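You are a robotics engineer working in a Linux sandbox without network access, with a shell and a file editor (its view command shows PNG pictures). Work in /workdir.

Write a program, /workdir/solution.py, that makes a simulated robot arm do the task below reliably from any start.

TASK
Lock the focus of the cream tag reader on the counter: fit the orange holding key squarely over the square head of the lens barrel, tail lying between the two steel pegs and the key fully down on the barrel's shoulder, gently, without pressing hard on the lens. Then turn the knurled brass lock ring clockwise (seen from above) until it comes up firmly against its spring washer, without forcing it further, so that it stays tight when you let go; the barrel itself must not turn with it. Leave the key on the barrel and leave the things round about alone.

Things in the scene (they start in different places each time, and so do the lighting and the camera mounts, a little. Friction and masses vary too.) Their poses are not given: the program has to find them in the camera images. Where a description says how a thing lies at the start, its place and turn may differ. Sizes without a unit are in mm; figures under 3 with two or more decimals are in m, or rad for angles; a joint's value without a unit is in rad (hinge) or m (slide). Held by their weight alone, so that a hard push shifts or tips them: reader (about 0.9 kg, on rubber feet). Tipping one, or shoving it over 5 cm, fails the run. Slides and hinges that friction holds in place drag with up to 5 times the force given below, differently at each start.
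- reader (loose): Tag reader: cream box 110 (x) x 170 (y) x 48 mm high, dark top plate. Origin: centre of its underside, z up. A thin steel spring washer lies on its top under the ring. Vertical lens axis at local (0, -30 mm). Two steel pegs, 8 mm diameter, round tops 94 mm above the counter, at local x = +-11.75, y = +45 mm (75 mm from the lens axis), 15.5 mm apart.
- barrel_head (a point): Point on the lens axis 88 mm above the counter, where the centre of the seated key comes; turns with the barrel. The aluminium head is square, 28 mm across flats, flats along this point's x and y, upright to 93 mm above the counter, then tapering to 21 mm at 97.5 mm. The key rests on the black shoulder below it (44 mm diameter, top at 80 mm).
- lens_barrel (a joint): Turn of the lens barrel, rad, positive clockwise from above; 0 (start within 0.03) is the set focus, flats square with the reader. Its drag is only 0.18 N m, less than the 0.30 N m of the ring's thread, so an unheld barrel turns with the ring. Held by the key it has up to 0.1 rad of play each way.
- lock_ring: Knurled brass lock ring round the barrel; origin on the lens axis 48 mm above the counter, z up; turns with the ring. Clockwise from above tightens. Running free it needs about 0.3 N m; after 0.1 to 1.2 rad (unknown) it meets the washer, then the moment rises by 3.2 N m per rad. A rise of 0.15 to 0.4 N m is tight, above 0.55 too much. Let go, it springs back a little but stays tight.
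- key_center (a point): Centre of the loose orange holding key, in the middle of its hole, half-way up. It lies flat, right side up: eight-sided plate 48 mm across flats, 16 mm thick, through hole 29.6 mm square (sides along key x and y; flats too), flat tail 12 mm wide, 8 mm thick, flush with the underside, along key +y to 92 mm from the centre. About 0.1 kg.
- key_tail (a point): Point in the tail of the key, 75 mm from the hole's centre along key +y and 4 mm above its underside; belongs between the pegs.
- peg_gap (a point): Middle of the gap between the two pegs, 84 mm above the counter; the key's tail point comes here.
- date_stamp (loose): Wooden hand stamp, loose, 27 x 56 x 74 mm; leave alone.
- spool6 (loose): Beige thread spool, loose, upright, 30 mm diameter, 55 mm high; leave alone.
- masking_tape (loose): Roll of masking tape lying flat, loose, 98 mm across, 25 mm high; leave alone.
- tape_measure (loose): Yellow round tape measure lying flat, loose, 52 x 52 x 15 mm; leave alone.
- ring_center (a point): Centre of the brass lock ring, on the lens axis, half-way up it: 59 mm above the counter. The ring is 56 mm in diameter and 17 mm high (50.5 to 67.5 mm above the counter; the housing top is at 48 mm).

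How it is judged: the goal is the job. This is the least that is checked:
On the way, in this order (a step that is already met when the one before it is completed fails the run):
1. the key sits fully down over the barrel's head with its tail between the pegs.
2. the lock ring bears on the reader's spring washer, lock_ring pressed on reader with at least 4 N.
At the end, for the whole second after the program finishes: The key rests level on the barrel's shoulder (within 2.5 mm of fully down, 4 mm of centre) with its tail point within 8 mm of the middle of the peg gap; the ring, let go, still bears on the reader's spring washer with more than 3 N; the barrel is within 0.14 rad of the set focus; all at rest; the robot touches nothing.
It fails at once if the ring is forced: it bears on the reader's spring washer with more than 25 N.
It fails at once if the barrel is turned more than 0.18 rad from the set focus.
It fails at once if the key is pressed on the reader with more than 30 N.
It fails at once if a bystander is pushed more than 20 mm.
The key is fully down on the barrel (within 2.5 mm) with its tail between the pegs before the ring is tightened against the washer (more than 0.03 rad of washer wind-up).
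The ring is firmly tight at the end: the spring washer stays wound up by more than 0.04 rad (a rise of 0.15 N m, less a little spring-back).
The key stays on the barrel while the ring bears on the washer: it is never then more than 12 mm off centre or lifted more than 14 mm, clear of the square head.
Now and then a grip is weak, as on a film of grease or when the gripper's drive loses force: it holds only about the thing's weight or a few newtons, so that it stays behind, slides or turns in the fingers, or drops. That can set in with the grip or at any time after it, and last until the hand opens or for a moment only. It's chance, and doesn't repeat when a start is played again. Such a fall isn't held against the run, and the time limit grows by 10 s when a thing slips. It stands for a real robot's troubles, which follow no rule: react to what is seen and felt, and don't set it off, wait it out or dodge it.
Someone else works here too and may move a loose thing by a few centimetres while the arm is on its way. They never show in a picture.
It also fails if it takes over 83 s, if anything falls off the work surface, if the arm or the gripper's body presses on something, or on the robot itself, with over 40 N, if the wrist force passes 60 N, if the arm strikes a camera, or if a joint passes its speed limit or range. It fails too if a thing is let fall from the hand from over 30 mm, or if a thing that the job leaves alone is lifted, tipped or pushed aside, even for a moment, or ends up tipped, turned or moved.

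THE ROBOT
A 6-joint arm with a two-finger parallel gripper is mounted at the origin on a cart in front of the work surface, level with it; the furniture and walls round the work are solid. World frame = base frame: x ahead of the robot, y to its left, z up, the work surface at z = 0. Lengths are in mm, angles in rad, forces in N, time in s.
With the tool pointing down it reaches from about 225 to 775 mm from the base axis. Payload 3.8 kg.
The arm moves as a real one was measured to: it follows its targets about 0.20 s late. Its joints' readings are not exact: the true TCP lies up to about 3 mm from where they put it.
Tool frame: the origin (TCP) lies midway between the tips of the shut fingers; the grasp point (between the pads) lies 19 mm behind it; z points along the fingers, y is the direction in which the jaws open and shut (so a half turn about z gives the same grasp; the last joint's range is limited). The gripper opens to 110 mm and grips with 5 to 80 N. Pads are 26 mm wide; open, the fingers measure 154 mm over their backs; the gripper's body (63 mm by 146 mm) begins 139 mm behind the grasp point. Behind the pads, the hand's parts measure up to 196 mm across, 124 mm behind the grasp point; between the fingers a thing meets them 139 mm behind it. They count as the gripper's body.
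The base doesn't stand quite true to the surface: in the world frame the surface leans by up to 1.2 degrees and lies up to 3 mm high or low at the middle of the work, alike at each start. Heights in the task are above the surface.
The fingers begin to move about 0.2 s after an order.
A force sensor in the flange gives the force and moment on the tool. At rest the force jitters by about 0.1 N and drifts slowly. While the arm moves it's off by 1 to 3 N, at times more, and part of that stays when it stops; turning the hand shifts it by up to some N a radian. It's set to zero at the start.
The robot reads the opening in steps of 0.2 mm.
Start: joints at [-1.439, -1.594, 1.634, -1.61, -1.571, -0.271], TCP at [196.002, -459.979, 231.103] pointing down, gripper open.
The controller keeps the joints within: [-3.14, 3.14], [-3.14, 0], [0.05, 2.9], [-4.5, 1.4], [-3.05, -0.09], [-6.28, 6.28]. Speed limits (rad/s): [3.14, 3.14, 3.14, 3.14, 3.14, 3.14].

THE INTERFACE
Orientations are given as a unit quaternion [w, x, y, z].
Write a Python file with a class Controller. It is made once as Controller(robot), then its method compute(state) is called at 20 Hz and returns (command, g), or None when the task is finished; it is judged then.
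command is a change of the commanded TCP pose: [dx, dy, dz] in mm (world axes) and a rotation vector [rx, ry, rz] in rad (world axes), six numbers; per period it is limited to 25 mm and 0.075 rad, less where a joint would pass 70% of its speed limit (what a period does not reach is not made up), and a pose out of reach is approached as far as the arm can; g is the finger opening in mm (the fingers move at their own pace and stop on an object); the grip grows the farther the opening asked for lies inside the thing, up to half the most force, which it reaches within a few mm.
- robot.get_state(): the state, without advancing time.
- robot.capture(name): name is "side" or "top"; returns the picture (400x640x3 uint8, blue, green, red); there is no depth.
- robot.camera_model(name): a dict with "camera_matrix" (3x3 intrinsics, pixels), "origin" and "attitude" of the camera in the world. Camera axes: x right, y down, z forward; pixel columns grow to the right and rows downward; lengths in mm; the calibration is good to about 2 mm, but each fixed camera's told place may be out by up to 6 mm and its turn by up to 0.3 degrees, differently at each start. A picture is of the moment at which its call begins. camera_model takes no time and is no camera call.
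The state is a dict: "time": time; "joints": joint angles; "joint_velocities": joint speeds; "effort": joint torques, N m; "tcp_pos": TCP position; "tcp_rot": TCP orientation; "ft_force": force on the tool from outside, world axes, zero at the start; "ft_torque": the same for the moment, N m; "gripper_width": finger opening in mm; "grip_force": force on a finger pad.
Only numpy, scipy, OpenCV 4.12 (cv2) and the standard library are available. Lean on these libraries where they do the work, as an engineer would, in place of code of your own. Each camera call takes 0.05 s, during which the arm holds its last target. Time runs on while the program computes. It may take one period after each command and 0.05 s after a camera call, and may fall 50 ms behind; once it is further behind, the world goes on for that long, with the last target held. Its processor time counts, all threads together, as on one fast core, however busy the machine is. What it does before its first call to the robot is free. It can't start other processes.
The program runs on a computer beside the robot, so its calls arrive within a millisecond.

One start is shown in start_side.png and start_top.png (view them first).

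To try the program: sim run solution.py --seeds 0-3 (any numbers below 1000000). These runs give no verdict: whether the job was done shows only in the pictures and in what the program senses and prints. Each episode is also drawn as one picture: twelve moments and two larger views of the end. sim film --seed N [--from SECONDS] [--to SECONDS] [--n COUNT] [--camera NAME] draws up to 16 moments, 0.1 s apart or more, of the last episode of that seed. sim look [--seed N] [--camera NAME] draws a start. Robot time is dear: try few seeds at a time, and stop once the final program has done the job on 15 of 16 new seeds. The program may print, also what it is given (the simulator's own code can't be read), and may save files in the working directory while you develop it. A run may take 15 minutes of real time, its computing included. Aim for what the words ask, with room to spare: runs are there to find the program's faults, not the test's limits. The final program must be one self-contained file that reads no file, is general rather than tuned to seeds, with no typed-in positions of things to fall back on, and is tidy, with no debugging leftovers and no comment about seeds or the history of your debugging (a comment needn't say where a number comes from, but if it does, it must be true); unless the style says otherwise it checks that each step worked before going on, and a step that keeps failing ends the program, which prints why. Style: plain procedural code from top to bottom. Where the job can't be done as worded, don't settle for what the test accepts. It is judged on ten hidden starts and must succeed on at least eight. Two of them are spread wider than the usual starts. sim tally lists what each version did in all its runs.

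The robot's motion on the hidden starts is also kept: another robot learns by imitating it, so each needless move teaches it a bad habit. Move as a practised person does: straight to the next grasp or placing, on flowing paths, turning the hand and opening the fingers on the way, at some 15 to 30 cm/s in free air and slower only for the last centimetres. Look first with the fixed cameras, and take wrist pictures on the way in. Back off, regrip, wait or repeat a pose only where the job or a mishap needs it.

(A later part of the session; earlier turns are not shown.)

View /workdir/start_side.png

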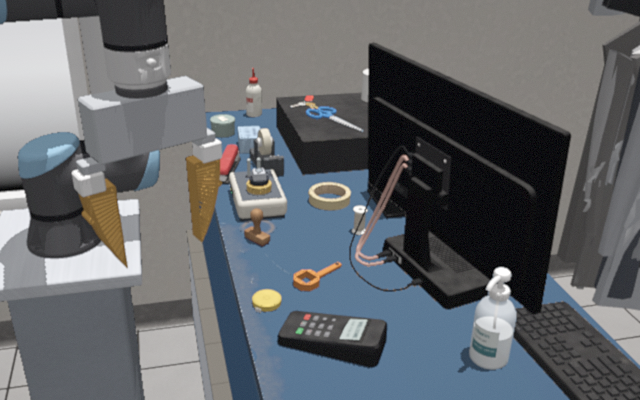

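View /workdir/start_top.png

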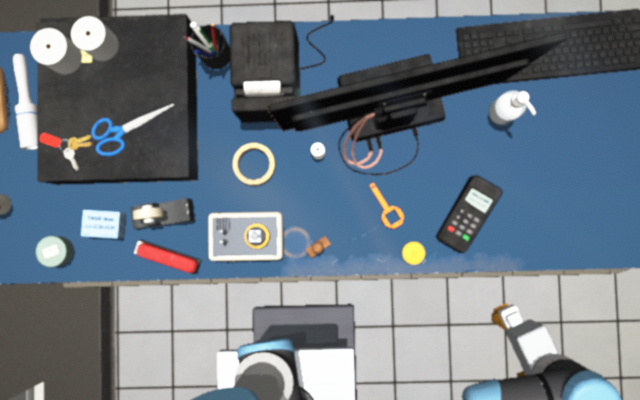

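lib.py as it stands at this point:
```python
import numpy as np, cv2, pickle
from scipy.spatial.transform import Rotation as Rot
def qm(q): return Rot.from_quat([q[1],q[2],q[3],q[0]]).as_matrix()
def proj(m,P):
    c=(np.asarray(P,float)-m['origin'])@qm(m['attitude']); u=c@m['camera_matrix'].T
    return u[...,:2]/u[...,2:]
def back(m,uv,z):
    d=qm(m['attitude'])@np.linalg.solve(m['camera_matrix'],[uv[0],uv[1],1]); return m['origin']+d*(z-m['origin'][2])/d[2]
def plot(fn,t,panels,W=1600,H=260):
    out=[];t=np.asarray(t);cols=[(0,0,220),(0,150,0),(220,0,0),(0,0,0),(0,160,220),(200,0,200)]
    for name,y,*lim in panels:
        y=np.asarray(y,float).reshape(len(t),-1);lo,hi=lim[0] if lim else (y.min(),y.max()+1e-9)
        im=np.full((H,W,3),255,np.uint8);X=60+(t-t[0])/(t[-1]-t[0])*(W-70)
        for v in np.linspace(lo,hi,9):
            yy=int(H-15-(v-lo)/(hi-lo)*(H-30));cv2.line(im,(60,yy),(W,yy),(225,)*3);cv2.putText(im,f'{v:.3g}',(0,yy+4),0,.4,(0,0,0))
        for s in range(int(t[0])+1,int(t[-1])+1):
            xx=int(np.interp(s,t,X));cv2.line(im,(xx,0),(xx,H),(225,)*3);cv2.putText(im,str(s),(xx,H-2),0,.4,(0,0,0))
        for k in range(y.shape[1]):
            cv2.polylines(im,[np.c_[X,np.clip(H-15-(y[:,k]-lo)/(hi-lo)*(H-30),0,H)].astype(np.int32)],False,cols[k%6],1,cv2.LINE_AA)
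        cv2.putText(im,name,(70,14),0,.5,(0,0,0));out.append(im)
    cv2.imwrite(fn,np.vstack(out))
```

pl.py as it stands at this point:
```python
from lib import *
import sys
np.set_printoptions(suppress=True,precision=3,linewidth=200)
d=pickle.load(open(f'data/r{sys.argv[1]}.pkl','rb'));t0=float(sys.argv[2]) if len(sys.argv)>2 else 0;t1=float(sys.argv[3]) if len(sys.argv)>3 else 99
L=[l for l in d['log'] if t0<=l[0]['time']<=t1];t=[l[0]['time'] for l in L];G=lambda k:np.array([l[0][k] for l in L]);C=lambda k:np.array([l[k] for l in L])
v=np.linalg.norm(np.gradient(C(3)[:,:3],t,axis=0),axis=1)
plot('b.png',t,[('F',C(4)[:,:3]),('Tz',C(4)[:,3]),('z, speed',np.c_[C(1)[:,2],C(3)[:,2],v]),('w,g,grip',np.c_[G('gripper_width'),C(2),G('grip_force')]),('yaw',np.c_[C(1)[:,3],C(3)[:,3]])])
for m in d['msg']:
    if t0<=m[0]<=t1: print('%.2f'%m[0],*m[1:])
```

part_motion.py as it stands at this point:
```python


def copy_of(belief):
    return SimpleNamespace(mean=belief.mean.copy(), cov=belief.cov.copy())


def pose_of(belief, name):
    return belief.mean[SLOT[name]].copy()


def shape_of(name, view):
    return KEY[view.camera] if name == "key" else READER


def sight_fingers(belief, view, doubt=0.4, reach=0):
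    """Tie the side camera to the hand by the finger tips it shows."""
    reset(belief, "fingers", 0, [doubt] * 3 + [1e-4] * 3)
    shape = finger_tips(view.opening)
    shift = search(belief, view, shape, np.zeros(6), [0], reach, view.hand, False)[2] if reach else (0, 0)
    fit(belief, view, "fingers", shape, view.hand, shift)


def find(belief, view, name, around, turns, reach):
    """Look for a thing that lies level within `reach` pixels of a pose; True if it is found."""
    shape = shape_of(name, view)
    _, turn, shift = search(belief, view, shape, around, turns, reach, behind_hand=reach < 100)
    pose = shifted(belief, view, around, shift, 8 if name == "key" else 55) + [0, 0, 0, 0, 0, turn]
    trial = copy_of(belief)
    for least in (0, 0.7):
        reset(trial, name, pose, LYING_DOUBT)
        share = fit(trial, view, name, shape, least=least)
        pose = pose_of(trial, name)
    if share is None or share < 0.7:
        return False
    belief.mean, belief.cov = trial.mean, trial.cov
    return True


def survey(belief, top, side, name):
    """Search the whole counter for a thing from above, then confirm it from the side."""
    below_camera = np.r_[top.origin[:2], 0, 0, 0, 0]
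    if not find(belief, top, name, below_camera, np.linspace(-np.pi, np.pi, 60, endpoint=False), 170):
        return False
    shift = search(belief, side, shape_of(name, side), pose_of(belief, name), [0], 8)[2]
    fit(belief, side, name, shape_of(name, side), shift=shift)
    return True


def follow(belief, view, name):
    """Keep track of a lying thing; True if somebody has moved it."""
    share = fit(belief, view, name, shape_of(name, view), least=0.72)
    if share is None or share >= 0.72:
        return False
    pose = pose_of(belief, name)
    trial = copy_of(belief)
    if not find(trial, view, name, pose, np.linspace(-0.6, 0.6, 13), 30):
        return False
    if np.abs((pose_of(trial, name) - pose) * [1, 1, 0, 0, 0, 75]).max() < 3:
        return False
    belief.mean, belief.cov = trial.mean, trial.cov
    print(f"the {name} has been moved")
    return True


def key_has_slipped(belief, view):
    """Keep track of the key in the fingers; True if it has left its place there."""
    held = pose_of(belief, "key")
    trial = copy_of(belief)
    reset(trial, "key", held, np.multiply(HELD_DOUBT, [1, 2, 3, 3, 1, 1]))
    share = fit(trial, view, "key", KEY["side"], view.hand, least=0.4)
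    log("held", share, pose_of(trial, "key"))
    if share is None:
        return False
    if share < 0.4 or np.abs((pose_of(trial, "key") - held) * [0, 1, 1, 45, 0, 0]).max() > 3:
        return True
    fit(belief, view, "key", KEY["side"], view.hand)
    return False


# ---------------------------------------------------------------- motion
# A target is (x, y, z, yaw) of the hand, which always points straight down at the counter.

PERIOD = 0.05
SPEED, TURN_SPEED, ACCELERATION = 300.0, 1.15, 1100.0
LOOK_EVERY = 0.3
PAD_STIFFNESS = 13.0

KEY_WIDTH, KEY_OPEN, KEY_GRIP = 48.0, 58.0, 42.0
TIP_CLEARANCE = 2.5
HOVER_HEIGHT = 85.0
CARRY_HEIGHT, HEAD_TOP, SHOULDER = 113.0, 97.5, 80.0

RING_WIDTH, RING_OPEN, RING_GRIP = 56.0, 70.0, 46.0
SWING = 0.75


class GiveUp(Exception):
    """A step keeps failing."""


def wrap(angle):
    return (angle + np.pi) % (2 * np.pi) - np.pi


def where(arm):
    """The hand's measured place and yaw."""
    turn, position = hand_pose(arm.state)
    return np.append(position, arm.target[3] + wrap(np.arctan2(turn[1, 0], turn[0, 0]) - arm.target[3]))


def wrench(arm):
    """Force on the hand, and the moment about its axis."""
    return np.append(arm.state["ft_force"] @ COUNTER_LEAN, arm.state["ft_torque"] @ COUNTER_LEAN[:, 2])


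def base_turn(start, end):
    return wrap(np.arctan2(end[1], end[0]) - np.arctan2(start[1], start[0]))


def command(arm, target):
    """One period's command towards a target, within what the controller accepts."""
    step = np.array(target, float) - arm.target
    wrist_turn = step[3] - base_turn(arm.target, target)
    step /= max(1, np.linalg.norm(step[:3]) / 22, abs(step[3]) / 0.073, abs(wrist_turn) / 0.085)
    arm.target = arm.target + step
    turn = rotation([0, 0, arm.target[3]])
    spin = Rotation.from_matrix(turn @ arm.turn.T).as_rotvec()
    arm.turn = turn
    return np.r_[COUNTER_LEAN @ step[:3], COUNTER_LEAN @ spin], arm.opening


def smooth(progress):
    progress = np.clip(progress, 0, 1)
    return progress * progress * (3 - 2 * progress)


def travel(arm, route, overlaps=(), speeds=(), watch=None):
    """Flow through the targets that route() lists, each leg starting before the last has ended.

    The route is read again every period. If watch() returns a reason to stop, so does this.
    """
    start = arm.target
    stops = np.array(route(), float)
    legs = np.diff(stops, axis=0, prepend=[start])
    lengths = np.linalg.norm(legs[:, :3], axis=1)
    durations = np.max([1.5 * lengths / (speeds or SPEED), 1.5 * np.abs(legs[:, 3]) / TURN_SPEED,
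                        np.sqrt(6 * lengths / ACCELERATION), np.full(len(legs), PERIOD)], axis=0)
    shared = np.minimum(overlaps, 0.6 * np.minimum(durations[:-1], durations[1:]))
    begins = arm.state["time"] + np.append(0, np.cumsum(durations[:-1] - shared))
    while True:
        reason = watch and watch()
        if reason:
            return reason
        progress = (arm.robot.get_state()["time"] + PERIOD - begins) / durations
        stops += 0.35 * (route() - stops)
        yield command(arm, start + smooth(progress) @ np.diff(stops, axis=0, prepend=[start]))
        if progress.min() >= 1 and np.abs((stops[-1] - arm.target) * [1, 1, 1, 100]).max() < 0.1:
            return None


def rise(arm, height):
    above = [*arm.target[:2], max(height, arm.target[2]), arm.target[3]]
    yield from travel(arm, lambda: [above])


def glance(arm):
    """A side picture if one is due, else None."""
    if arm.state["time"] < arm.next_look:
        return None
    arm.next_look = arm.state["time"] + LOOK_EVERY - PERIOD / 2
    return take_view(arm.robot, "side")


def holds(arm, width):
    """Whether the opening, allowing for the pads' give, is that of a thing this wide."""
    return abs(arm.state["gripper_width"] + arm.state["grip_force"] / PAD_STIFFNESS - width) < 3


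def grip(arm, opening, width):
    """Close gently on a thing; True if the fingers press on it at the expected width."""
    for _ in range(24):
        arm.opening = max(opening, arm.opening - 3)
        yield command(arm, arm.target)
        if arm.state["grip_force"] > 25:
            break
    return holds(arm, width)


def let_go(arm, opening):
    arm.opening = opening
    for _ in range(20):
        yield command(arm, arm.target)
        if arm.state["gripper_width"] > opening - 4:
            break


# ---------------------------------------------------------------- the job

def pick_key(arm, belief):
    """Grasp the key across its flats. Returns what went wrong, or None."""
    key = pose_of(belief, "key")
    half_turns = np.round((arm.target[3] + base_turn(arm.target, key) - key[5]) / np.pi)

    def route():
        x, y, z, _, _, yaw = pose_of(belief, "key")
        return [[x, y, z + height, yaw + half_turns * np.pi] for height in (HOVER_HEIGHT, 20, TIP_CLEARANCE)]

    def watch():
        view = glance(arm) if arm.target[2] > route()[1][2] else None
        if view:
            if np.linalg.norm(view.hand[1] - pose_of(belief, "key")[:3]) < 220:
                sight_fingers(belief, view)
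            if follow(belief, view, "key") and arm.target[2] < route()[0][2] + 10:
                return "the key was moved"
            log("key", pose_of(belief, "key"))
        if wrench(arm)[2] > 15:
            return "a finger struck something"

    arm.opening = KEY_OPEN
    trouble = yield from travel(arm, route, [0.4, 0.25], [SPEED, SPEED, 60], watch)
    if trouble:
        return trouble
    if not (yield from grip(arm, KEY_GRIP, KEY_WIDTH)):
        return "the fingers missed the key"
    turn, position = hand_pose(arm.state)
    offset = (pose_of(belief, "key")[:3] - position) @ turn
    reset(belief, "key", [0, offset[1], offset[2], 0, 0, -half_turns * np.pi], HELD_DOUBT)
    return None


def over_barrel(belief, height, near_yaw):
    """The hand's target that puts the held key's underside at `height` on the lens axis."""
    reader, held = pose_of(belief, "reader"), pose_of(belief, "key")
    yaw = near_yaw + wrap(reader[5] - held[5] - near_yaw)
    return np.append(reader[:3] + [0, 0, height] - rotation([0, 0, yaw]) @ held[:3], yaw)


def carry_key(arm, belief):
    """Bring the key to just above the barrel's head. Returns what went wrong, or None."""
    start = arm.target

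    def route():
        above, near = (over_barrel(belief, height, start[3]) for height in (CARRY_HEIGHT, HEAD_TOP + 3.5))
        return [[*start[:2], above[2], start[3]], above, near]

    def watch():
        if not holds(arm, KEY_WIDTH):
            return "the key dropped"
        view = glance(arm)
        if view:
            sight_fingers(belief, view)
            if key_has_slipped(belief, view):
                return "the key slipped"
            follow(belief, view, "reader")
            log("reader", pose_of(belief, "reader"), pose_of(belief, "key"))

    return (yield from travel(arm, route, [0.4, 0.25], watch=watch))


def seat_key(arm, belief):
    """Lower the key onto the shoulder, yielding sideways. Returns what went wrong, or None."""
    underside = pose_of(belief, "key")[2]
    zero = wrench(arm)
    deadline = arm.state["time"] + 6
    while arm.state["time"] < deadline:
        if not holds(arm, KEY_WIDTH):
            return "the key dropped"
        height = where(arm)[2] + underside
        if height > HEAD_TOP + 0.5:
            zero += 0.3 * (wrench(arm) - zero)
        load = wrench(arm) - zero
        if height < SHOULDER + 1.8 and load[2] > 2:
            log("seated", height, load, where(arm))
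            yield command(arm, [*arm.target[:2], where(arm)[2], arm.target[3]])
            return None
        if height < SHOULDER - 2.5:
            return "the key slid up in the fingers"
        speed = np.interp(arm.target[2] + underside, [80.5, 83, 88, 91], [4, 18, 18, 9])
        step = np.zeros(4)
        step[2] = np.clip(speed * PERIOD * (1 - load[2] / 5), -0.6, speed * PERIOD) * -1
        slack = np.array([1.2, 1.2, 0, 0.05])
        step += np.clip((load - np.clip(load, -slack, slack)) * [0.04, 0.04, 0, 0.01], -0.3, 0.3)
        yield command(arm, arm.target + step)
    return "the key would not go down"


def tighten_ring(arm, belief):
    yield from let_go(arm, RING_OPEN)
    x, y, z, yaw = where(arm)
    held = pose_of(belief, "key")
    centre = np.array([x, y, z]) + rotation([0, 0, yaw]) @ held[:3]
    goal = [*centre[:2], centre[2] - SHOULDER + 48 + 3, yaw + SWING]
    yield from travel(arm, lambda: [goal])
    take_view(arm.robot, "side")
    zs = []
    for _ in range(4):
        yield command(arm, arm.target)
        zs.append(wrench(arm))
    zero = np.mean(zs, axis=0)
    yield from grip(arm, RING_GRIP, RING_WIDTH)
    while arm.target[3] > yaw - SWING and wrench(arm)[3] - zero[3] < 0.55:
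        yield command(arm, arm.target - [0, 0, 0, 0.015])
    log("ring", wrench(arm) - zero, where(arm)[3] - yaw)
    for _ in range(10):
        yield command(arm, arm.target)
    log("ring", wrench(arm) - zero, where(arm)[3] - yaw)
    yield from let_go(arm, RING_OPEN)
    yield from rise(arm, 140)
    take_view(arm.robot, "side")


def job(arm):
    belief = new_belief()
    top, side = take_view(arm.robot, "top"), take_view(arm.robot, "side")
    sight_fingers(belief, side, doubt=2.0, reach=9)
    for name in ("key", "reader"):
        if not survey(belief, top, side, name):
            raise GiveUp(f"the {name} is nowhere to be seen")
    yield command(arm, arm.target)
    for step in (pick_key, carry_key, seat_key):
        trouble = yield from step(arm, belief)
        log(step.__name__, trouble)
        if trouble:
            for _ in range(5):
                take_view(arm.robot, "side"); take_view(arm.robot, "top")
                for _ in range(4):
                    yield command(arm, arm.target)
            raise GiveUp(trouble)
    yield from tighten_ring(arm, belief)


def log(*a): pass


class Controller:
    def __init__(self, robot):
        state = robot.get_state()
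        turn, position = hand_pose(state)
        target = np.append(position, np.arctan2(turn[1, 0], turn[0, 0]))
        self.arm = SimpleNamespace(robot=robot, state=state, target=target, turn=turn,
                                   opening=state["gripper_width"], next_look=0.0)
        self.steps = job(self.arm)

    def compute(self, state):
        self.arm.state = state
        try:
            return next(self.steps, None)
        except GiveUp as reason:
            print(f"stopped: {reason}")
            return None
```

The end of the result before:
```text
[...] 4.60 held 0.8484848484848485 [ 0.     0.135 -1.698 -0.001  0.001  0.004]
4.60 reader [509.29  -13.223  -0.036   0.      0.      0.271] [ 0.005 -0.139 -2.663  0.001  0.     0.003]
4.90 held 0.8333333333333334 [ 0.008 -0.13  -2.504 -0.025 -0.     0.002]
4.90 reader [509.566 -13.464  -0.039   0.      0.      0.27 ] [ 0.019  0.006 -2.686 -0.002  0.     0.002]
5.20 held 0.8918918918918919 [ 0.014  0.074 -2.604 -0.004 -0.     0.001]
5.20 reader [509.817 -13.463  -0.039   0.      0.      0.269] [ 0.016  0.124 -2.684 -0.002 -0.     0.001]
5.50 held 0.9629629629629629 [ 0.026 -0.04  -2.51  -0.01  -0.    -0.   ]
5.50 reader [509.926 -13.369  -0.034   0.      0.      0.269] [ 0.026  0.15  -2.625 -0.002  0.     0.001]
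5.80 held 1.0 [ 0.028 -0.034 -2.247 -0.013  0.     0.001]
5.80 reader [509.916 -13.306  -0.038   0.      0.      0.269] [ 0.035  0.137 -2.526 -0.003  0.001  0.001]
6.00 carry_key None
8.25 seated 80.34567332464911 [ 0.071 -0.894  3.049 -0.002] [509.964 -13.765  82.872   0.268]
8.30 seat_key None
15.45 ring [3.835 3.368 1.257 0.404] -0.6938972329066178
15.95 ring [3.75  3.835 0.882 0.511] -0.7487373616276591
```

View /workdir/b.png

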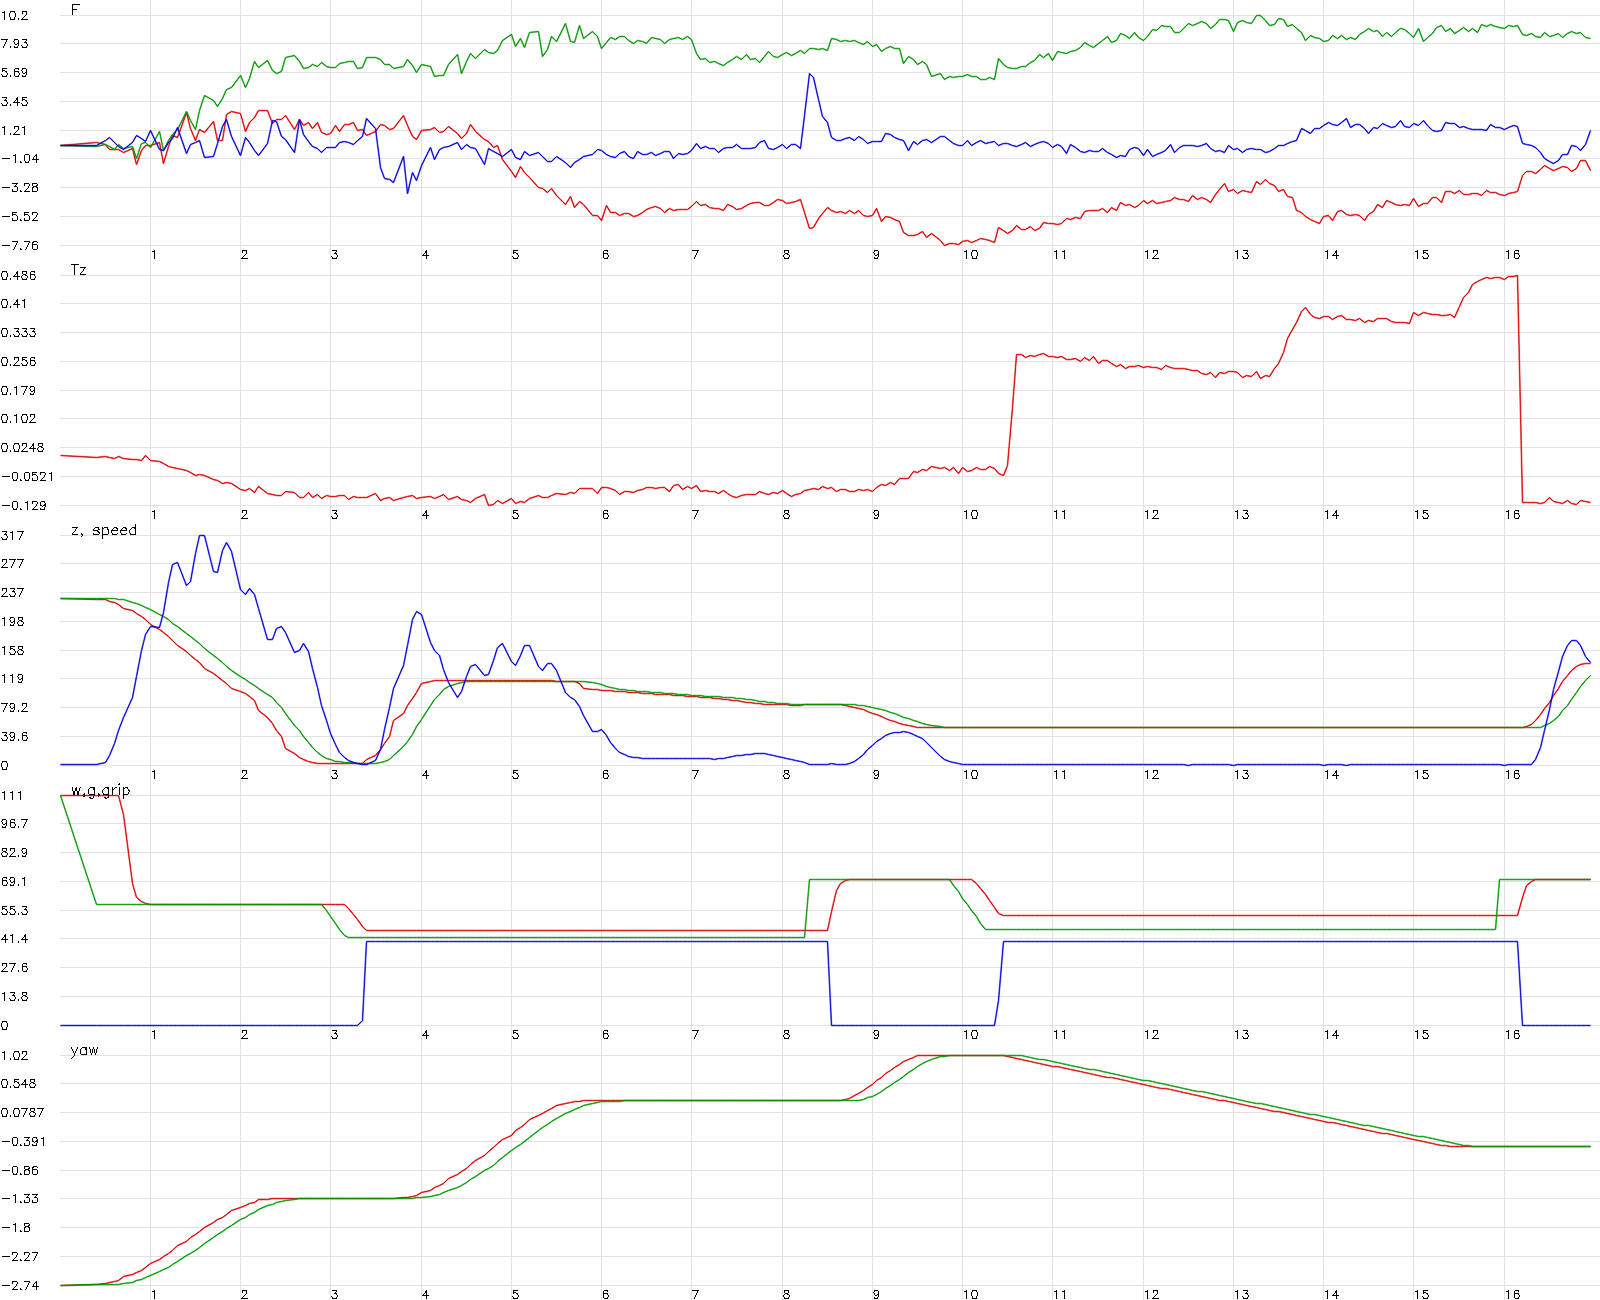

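```bash
cd /workdir; python3 - <<'E'
s=open('part_motion.py').read()
a=s.index("def tighten_ring");b=s.index("def job(")
s=s[:a]+'''def key_is_seated(belief, view):
    """Whether the side picture shows the key level on the shoulder, its tail between the pegs."""
    seated = pose_of(belief, "reader") + [0, 0, SHOULDER, 0, 0, 0]
    trial = copy_of(belief)
    reset(trial, "key", seated, [1, 1, 4, 0.06, 0.06, 0.06])
    share = fit(trial, view, "key", KEY["side"], least=0)
    error = (pose_of(trial, "key") - seated) * [1, 1, 1, 40, 40, 60]
    log("seatcheck", share, error)
    return share is not None and share > 0.5 and np.abs(error).max() < 3


def reach_ring(arm, belief):
    """Take the open fingers down past the key, turned as far anticlockwise as its tail allows."""
    x, y, z, _, _, yaw = pose_of(belief, "reader")
    yaw = arm.target[3] + wrap(2 * (yaw - arm.target[3])) / 2
    yield from travel(arm, lambda: [[x, y, z + RING_TIP_HEIGHT, yaw + SWING]])


def idle_wrench(arm):
    """The unloaded sensor's reading as a function of the hand's yaw, from the moves in free air."""
    yaws, readings = (np.array(column) for column in zip(*arm.free_air))
    terms = np.column_stack([np.cos(yaws), np.sin(yaws), np.ones(len(yaws))])
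    factors = np.linalg.lstsq(terms, readings, rcond=None)[0]
    factors[2] += np.mean((readings - terms @ factors)[-6:], axis=0)
    return lambda yaw: [np.cos(yaw), np.sin(yaw), 1] @ factors


def turn_ring(arm, ring):
    """One clockwise stroke, bearing down so that the reader stays put. True once the ring is tight."""
    idle = idle_wrench(arm)
    if not (yield from grip(arm, RING_GRIP, RING_WIDTH)):
        return False
    start = arm.target
    tight = 0
    while arm.target[3] > start[3] - 2 * SWING:
        yaw = where(arm)[3]
        load = wrench(arm) - idle(yaw)
        log("turn", start[3] - yaw, load, where(arm) - start)
        short = 0.3 + RISE - load[3]
        tight = tight + 1 if short < 0.03 else 0
        if tight == 3:
            log("tight", start[3] - yaw, load)
            return True
        target = arm.target.copy()
        target[:2] += 0.012 * (load[:2] - np.clip(load[:2], -1.5, 1.5))
        target[2] = max(target[2] - 0.012 * (PRESS - load[2]), start[2] - 2.5)
        target[3] = max(target[3] - 0.022, yaw - min(short, RISE) / WASHER_RATE)
        yield command(arm, target)
    return False


'''+s[b:]
s=s.replace('''    yield from tighten_ring(arm, belief)
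''','''    yield from let_go(arm, RING_OPEN)
    key_is_seated(belief, take_view(arm.robot, "side"))
    yield from reach_ring(arm, belief)
    key_is_seated(belief, take_view(arm.robot, "side"))
    yield from turn_ring(arm, None)
    yield from let_go(arm, RING_OPEN)
    yield from rise(arm, 130)
    view = take_view(arm.robot, "side")
    log("before", pose_of(belief, "reader"))
    reset(belief, "reader", pose_of(belief, "reader"), LYING_DOUBT)
    follow(belief, view, "reader")
    log("after", pose_of(belief, "reader"))
    key_is_seated(belief, view)
''')
s=s.replace('''RING_WIDTH, RING_OPEN, RING_GRIP = 56.0, 70.0, 46.0
SWING = 0.75
''','''RING_WIDTH, RING_OPEN, RING_GRIP = 56.0, 67.0, 46.0
RING_TIP_HEIGHT = 52.5
SWING = 0.75
PRESS, RISE, WASHER_RATE = 13.0, 0.28, 3.2
''')
s=s.replace('''            log("seated", height, load, where(arm))
''','''            log("seated", height, load, where(arm) - over_barrel(belief, SHOULDER, arm.target[3]))
            belief.mean[SLOT["reader"]][:3] += (where(arm) - over_barrel(belief, SHOULDER, arm.target[3]))[:3]
''')
s=s.replace('''        progress = (arm.robot.get_state()["time"] + PERIOD - begins) / durations
''','''        arm.free_air.append((where(arm)[3], wrench(arm)))
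        # A picture holds the target for an extra period, so the target before it is set further on.
        then = arm.robot.get_state()["time"] + PERIOD
        progress = (then + (PERIOD / 2 if watch and then >= arm.next_look else 0) - begins) / durations
''')
s=s.replace("next_look=0.0)","next_look=0.0, free_air=[])")
open('part_motion.py','w').write(s)
s=open('part_dev.py').read()
s=s.replace("'reader')","'reader','turn')")
open('part_dev.py','w').write(s)
E
cat > pt.py <<'E'
from lib import *
import sys
ims=[]
for n in sys.argv[1:]:
    d=pickle.load(open(f'data/r{n}.pkl','rb'));M=[m for m in d['msg'] if m[1]=='turn']
    if len(M)<2: continue
    t=[m[0] for m in M]
    plot('t.png',t,[(n+' Tz(r) angle/2(g) F/40(b z,k,y) dz/5',[[m[3][3],m[2]/2,m[3][2]/40,m[3][0]/40,m[3][1]/40,-m[4][2]/5] for m in M],(-.1,.7))],W=800,H=330);ims.append(cv2.imread('t.png'))
if len(ims)%2: ims.append(ims[-1]*0)
cv2.imwrite('b.png',np.vstack([np.hstack(ims[i:i+2]) for i in range(0,len(ims),2)]))
E
cat part_vision.py part_motion.py part_dev.py > dev.py; sim run dev.py --seeds 0-7 | tee out.txt; python3 pt.py $(awk '$1=="log"{print $2}' out.txt)
```

View /workdir/b.png

```text
seed 0: ran (6.85 s, 0.3 s of it while the program computed)
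  peaks (forces smoothed over 0.04 s; joint_speed as a share of its limit): {'wrist_N': 2.37, 'joint_speed': 0.21}
  printed:
    stopped: the key slipped
    log 4124_899
    3.70 pick_key None
    4.00 carry_key the key slipped
seed 1: ran (14.73 s, 0.28 s of it while the program computed)
  peaks (forces smoothed over 0.04 s; joint_speed as a share of its limit): {'wrist_N': 9.64, 'joint_speed': 0.29}
  printed:
    stopped: the key would not go down
    log 4122_1006
    3.33 pick_key None
    5.93 carry_key None
    11.93 seat_key the key would not go down
seed 2: ran (15.52 s, 0.23 s of it while the program computed)
  peaks (forces smoothed over 0.04 s; joint_speed as a share of its limit): {'wrist_N': 13.51, 'joint_speed': 0.34}; upsets: ['holding_key was moved 19 mm at 1.8 s']
  printed:
    the key has been moved
    log 3986_1078
    3.27 pick_key None
    6.27 carry_key None
    8.57 seated 80.1210878626674 [-1.344 -0.56   5.154  0.003] [-0.061 -0.08   0.16   0.   ]
    8.62 seat_key None
    8.97 seatcheck 0.9649122807017544 [ 0.078 -0.029 -0.049  0.42  -0.022 -0.16 ]
    9.97 seatcheck 0.9696969696969697 [-0.046 -0.011 -0.223  0.461 -0.043 -0.282]
    13.12 tight 0.7513599123584223 [-1.19   1.026 12.697  0.559]
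    14.12 before [435.885 -16.412   0.121   0.     -0.     -0.245]
    14.12 after [435.945 -16.877   0.121   0.     -0.     -0.242]
    14.12 seatcheck 0.9649122807017544 [-0.015 -0.004  0.221  0.455  0.138 -0.304]
seed 3: ran (15.51 s, 0.46 s of it while the program computed)
  peaks (forces smoothed over 0.04 s; joint_speed as a share of its limit): {'wrist_N': 14.29, 'joint_speed': 0.34}; upsets: ['holding_key was moved 25 mm at 1.3 s']
  printed:
    the key has been moved
    log 4138_1083
    3.14 pick_key None
    6.44 carry_key None
    8.64 seated 80.0530809524674 [-0.928  0.21   3.928  0.004] [-0.018 -0.     0.161 -0.   ]
    8.69 seat_key None
    9.04 seatcheck 0.9523809523809523 [-0.012 -0.01  -0.62   0.262 -0.796 -0.336]
    10.04 seatcheck None [0. 0. 0. 0. 0. 0.]
    12.99 tight 0.6460260081866012 [-1.745  2.084 12.582  0.562]
    13.99 before [494.481  24.605   0.053   0.      0.      0.051]
    13.99 after [494.449  25.057   0.054   0.      0.      0.051]
    13.99 seatcheck 0.8913043478260869 [ 0.214 -0.063 -0.717  0.592 -0.66   0.36 ]
seed 4: ran (14.41 s, 0.26 s of it while the program computed)
  peaks (forces smoothed over 0.04 s; joint_speed as a share of its limit): {'wrist_N': 14.0, 'joint_speed': 0.34}
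  printed:
    log 4144_1024
    3.21 pick_key None
    6.06 carry_key None
    8.16 seated 81.52141387897315 [ 0.387 -1.605  5.243 -0.008] [ 0.253 -0.544  1.521 -0.   ]
    8.21 seat_key None
    8.56 seatcheck 1.0 [-0.523  0.11  -0.67   0.62  -0.643 -0.294]
    9.56 seatcheck None [0. 0. 0. 0. 0. 0.]
    12.11 tight 0.4820523237148189 [-1.975  2.055 12.708  0.558]
    13.06 before [461.795 -47.749   1.521  -0.      0.      0.269]
    13.06 after [461.068 -49.864   1.521  -0.      0.      0.271]
    13.06 seatcheck 0.9333333333333333 [-0.649  0.182  0.301  0.653 -0.147 -1.125]
seed 5: ran (16.0 s, 0.15 s of it while the program computed)
  peaks (forces smoothed over 0.04 s; joint_speed as a share of its limit): {'wrist_N': 14.93, 'joint_speed': 0.36}
  printed:
    log 3889_1019
    3.50 pick_key None
    6.60 carry_key None
    8.90 seated 80.00024581104672 [-0.229  0.958  2.19   0.018] [-0.066  0.396  0.036 -0.   ]
    8.95 seat_key None
    9.30 seatcheck 0.9827586206896551 [ 0.138 -0.064 -0.767 -0.182 -0.258 -0.013]
    10.30 seatcheck 1.0 [ 0.037 -0.047 -1.194 -0.268 -0.297  0.074]
    13.65 tight 0.8047635731457441 [-1.55   1.963 12.87   0.561]
    14.65 before [478.505 -42.294   0.      0.     -0.     -0.13 ]
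    14.65 after [478.59  -42.762   0.001   0.     -0.     -0.129]
    14.65 seatcheck 0.9482758620689655 [-0.011 -0.029 -0.639 -0.294 -0.328 -0.092]
seed 6: ran (14.79 s, 0.49 s of it while the program computed)
  peaks (forces smoothed over 0.04 s; joint_speed as a share of its limit): {'wrist_N': 14.85, 'joint_speed': 0.37}
  printed:
    log 3967_1206
    3.59 pick_key None
    6.69 carry_key None
    8.99 seated 79.88957355036572 [-0.588  1.53   3.806 -0.023] [-0.012  0.361 -0.05  -0.001]
    9.04 seat_key None
    9.39 seatcheck 0.9836065573770492 [ 0.158 -0.066 -1.142  0.162 -0.565 -0.619]
    10.39 seatcheck 1.0 [-0.05  -0.026 -1.057  0.375  0.01  -0.134]
    12.44 tight 0.36726456534145413 [-2.246  1.98  12.788  0.561]
    13.44 before [ 458.069 -131.399   -0.11     0.       0.      -0.074]
    13.44 after [ 458.049 -131.797   -0.11     0.       0.      -0.074]
    13.44 seatcheck 0.9833333333333333 [ 0.122 -0.054 -0.978  0.095 -0.578 -0.619]
seed 7: ran (6.47 s, 0.28 s of it while the program computed)
  peaks (forces smoothed over 0.04 s; joint_speed as a share of its limit): {'wrist_N': 2.4, 'joint_speed': 0.21}
  printed:
    stopped: the key slipped
    log 4135_917
    3.33 pick_key None
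    3.62 carry_key the key slipped
seed 0 drawn, picture: /workdir/pics/film_30_0.png
seed 1 drawn, picture: /workdir/pics/film_30_1.png
seed 2 drawn, picture: /workdir/pics/film_30_2.png
seed 3 drawn, picture: /workdir/pics/film_30_3.png
seed 4 drawn, picture: /workdir/pics/film_30_4.png
seed 5 drawn, picture: /workdir/pics/film_30_5.png
seed 6 drawn, picture: /workdir/pics/film_30_6.png
seed 7 drawn, picture: /workdir/pics/film_30_7.png
8 run
```

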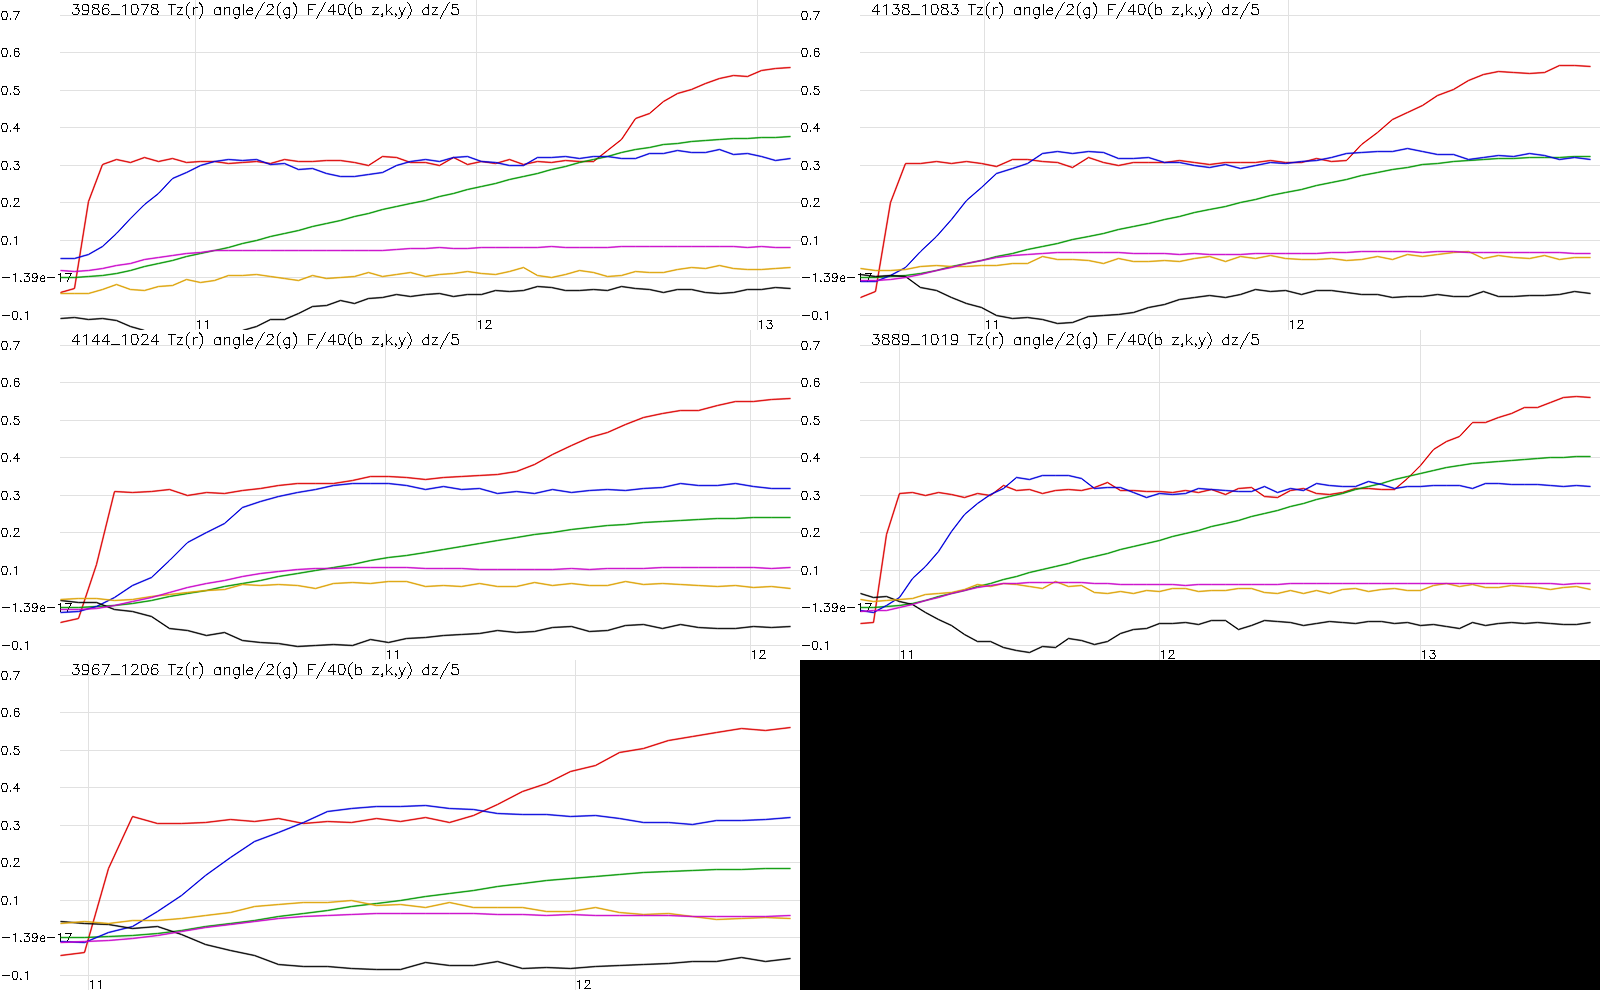

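```bash
cd /workdir; python3 pl.py 4124_899 3 5;python3 pl.py 4135_917 3 5; python3 pl.py 4144_1024 3 9;python3 pl.py 4122_1006 3 13; cat > pv.py <<'E'
from lib import *
import sys
exec(open('part_vision.py').read())
T=[]
for a in sys.argv[1:]:
  n,t0,t1=a.split(':');d=pickle.load(open(f'data/r{n}.pkl','rb'))
  for t,v in d['views']:
    v=SimpleNamespace(**v)
    if float(t0)<=t<=float(t1) and v.camera=='side':
        c=project(v,v.hand[1][None],np.zeros(6))[0];k=3;x,y=int(c[0])-50,int(c[1])-30
        im=cv2.warpAffine(v.image,np.array([[k,0,-x*k],[0,k,-y*k]],float),(300,270),flags=cv2.INTER_CUBIC);cv2.putText(im,f'{n} {t:.2f}',(2,14),0,.5,(0,255,255));T.append(im)
while len(T)%6:T.append(T[0]*0)
cv2.imwrite('a.png',np.vstack([np.hstack(T[i:i+6]) for i in range(0,len(T),6)]))
E
python3 pv.py 4124_899:3.6:5 4135_917:3.3:4.7 4122_1006:5:12.5 4144_1024:5:10
```

View /workdir/a.png

View /workdir/b.png

```text
3.70 pick_key None
3.70 held 1.0 [ 0.001  0.09  -2.607  0.003  0.001 -0.   ]
3.70 reader [460.409   4.106  -0.022   0.      0.     -0.293] [ 0.002  0.078 -2.61   0.003  0.001 -0.   ]
4.00 held 0.21428571428571427 [ 0.003  0.148 -2.595  0.003  0.001 -0.   ]
4.00 carry_key the key slipped
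3.33 pick_key None
3.33 held 0.9285714285714286 [ 0.001  0.09  -3.13   0.004  0.     0.001]
3.33 reader [420.031 -79.806  -0.063   0.     -0.     -0.164] [ 0.005 -0.053 -2.839  0.001  0.     0.   ]
3.62 held 0.8372093023255814 [ 0.009 -0.412 -4.232 -0.07   0.001 -0.   ]
3.62 carry_key the key slipped
3.21 pick_key None
3.21 held 0.8833333333333333 [-0.002 -0.104 -2.317  0.001  0.     0.   ]
3.21 reader [461.038 -46.752  -0.003  -0.      0.      0.271] [-0.007 -0.047 -2.464  0.002  0.     0.001]
3.51 held 0.9333333333333333 [-0.004 -0.53  -3.799 -0.049  0.     0.001]
3.51 reader [460.994 -46.725  -0.002  -0.      0.      0.271] [-0.007 -0.04  -2.463  0.002  0.     0.001]
3.81 held 0.9180327868852459 [-0.004 -0.073 -3.611 -0.05   0.     0.001]
3.81 reader [460.973 -46.696  -0.001  -0.      0.      0.271] [-0.007 -0.035 -2.46   0.002  0.     0.001]
4.11 held 0.9166666666666666 [-0.005 -0.209 -3.57  -0.05   0.     0.001]
4.11 reader [460.961 -46.674  -0.001  -0.      0.      0.271] [-0.007 -0.03  -2.457  0.002  0.     0.001]
4.41 held 0.6976744186046512 [-0.006 -0.165 -2.745 -0.028  0.001  0.001]
4.41 reader [460.889 -46.685   0.001  -0.      0.      0.271] [-0.005 -0.01  -2.451 -0.001  0.001  0.001]
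4.71 held 0.9259259259259259 [-0.004  0.072 -2.942 -0.04   0.001  0.002]
4.71 reader [460.833 -46.676   0.003  -0.      0.      0.271] [ 0.001  0.01  -2.419 -0.003  0.     0.002]
5.01 held 0.9230769230769231 [-0.005 -0.356 -2.418 -0.055  0.     0.002]
5.01 reader [460.746 -46.693   0.003  -0.      0.      0.271] [ 0.01  -0.031 -2.362 -0.004  0.001  0.001]
5.31 held 0.8717948717948718 [ 0.003 -0.083 -3.009 -0.067  0.001  0.003]
5.31 reader [461.087 -46.921   0.001  -0.      0.      0.27 ] [ 0.004  0.124 -2.499 -0.008  0.001  0.004]
5.61 held 1.0 [ 0.011  0.729 -2.948 -0.053  0.001  0.003]
5.61 reader [461.364 -47.134  -0.001  -0.      0.      0.27 ] [ 0.01   0.234 -2.576 -0.01   0.001  0.003]
5.91 held 1.0 [ 0.019  0.628 -2.749 -0.055  0.002  0.002]
5.91 reader [461.542 -47.205   0.     -0.      0.      0.269] [ 0.019  0.286 -2.563 -0.012  0.002  0.003]
6.06 carry_key None
8.16 seated 81.52141387897315 [ 0.387 -1.605  5.243 -0.008] [ 0.253 -0.544  1.521 -0.   ]
8.21 seat_key None
8.56 seatcheck 1.0 [-0.523  0.11  -0.67   0.62  -0.643 -0.294]
3.33 pick_key None
3.33 held 0.7659574468085106 [-0.001 -0.695 -2.891  0.005  0.     0.   ]
3.33 reader [509.1   -13.426  -0.035   0.      0.      0.27 ] [-0.003 -0.535 -2.75   0.003  0.     0.   ]
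3.63 held 0.8125 [-0.001 -0.362 -3.221  0.002  0.001  0.   ]
3.63 reader [509.118 -13.394  -0.035   0.      0.      0.27 ] [-0.    -0.522 -2.85   0.001  0.001  0.   ]
3.93 held 0.8367346938775511 [-0.002 -0.042 -2.688  0.     0.001  0.001]
3.93 reader [509.18  -13.233  -0.035   0.      0.      0.271] [-0.    -0.313 -2.765  0.002  0.001  0.001]
4.23 held 0.9523809523809523 [ 0.003  0.39  -2.989  0.008  0.001  0.   ]
4.23 reader [509.18  -13.208  -0.037   0.      0.      0.271] [ 0.006 -0.204 -2.773  0.004  0.001 -0.   ]
4.53 held 0.8387096774193549 [ 0.002  0.17  -1.759  0.003  0.001  0.003]
4.53 reader [509.211 -13.234  -0.039   0.      0.      0.271] [ 0.008 -0.164 -2.707  0.002  0.     0.002]
4.83 held 0.8333333333333334 [ 0.013 -0.025 -2.714 -0.02   0.     0.001]
4.83 reader [509.477 -13.447  -0.041   0.      0.      0.27 ] [ 0.021 -0.027 -2.741 -0.     0.     0.001]
5.13 held 0.9210526315789473 [ 0.015  0.055 -2.527 -0.004 -0.001  0.001]
5.13 reader [509.787 -13.436  -0.041   0.      0.      0.269] [ 0.022  0.13  -2.73  -0.001 -0.     0.001]
5.43 held 1.0 [ 0.03   0.086 -2.651 -0.015 -0.    -0.001]
5.43 reader [509.922 -13.362  -0.037   0.      0.      0.269] [ 0.028  0.183 -2.683 -0.002 -0.     0.   ]
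5.73 held 1.0 [ 0.031  0.116 -2.267 -0.016  0.     0.   ]
5.73 reader [509.94  -13.319  -0.04    0.      0.      0.269] [ 0.038  0.179 -2.589 -0.002  0.     0.   ]
5.93 carry_key None
11.93 seat_key the key would not go down
```

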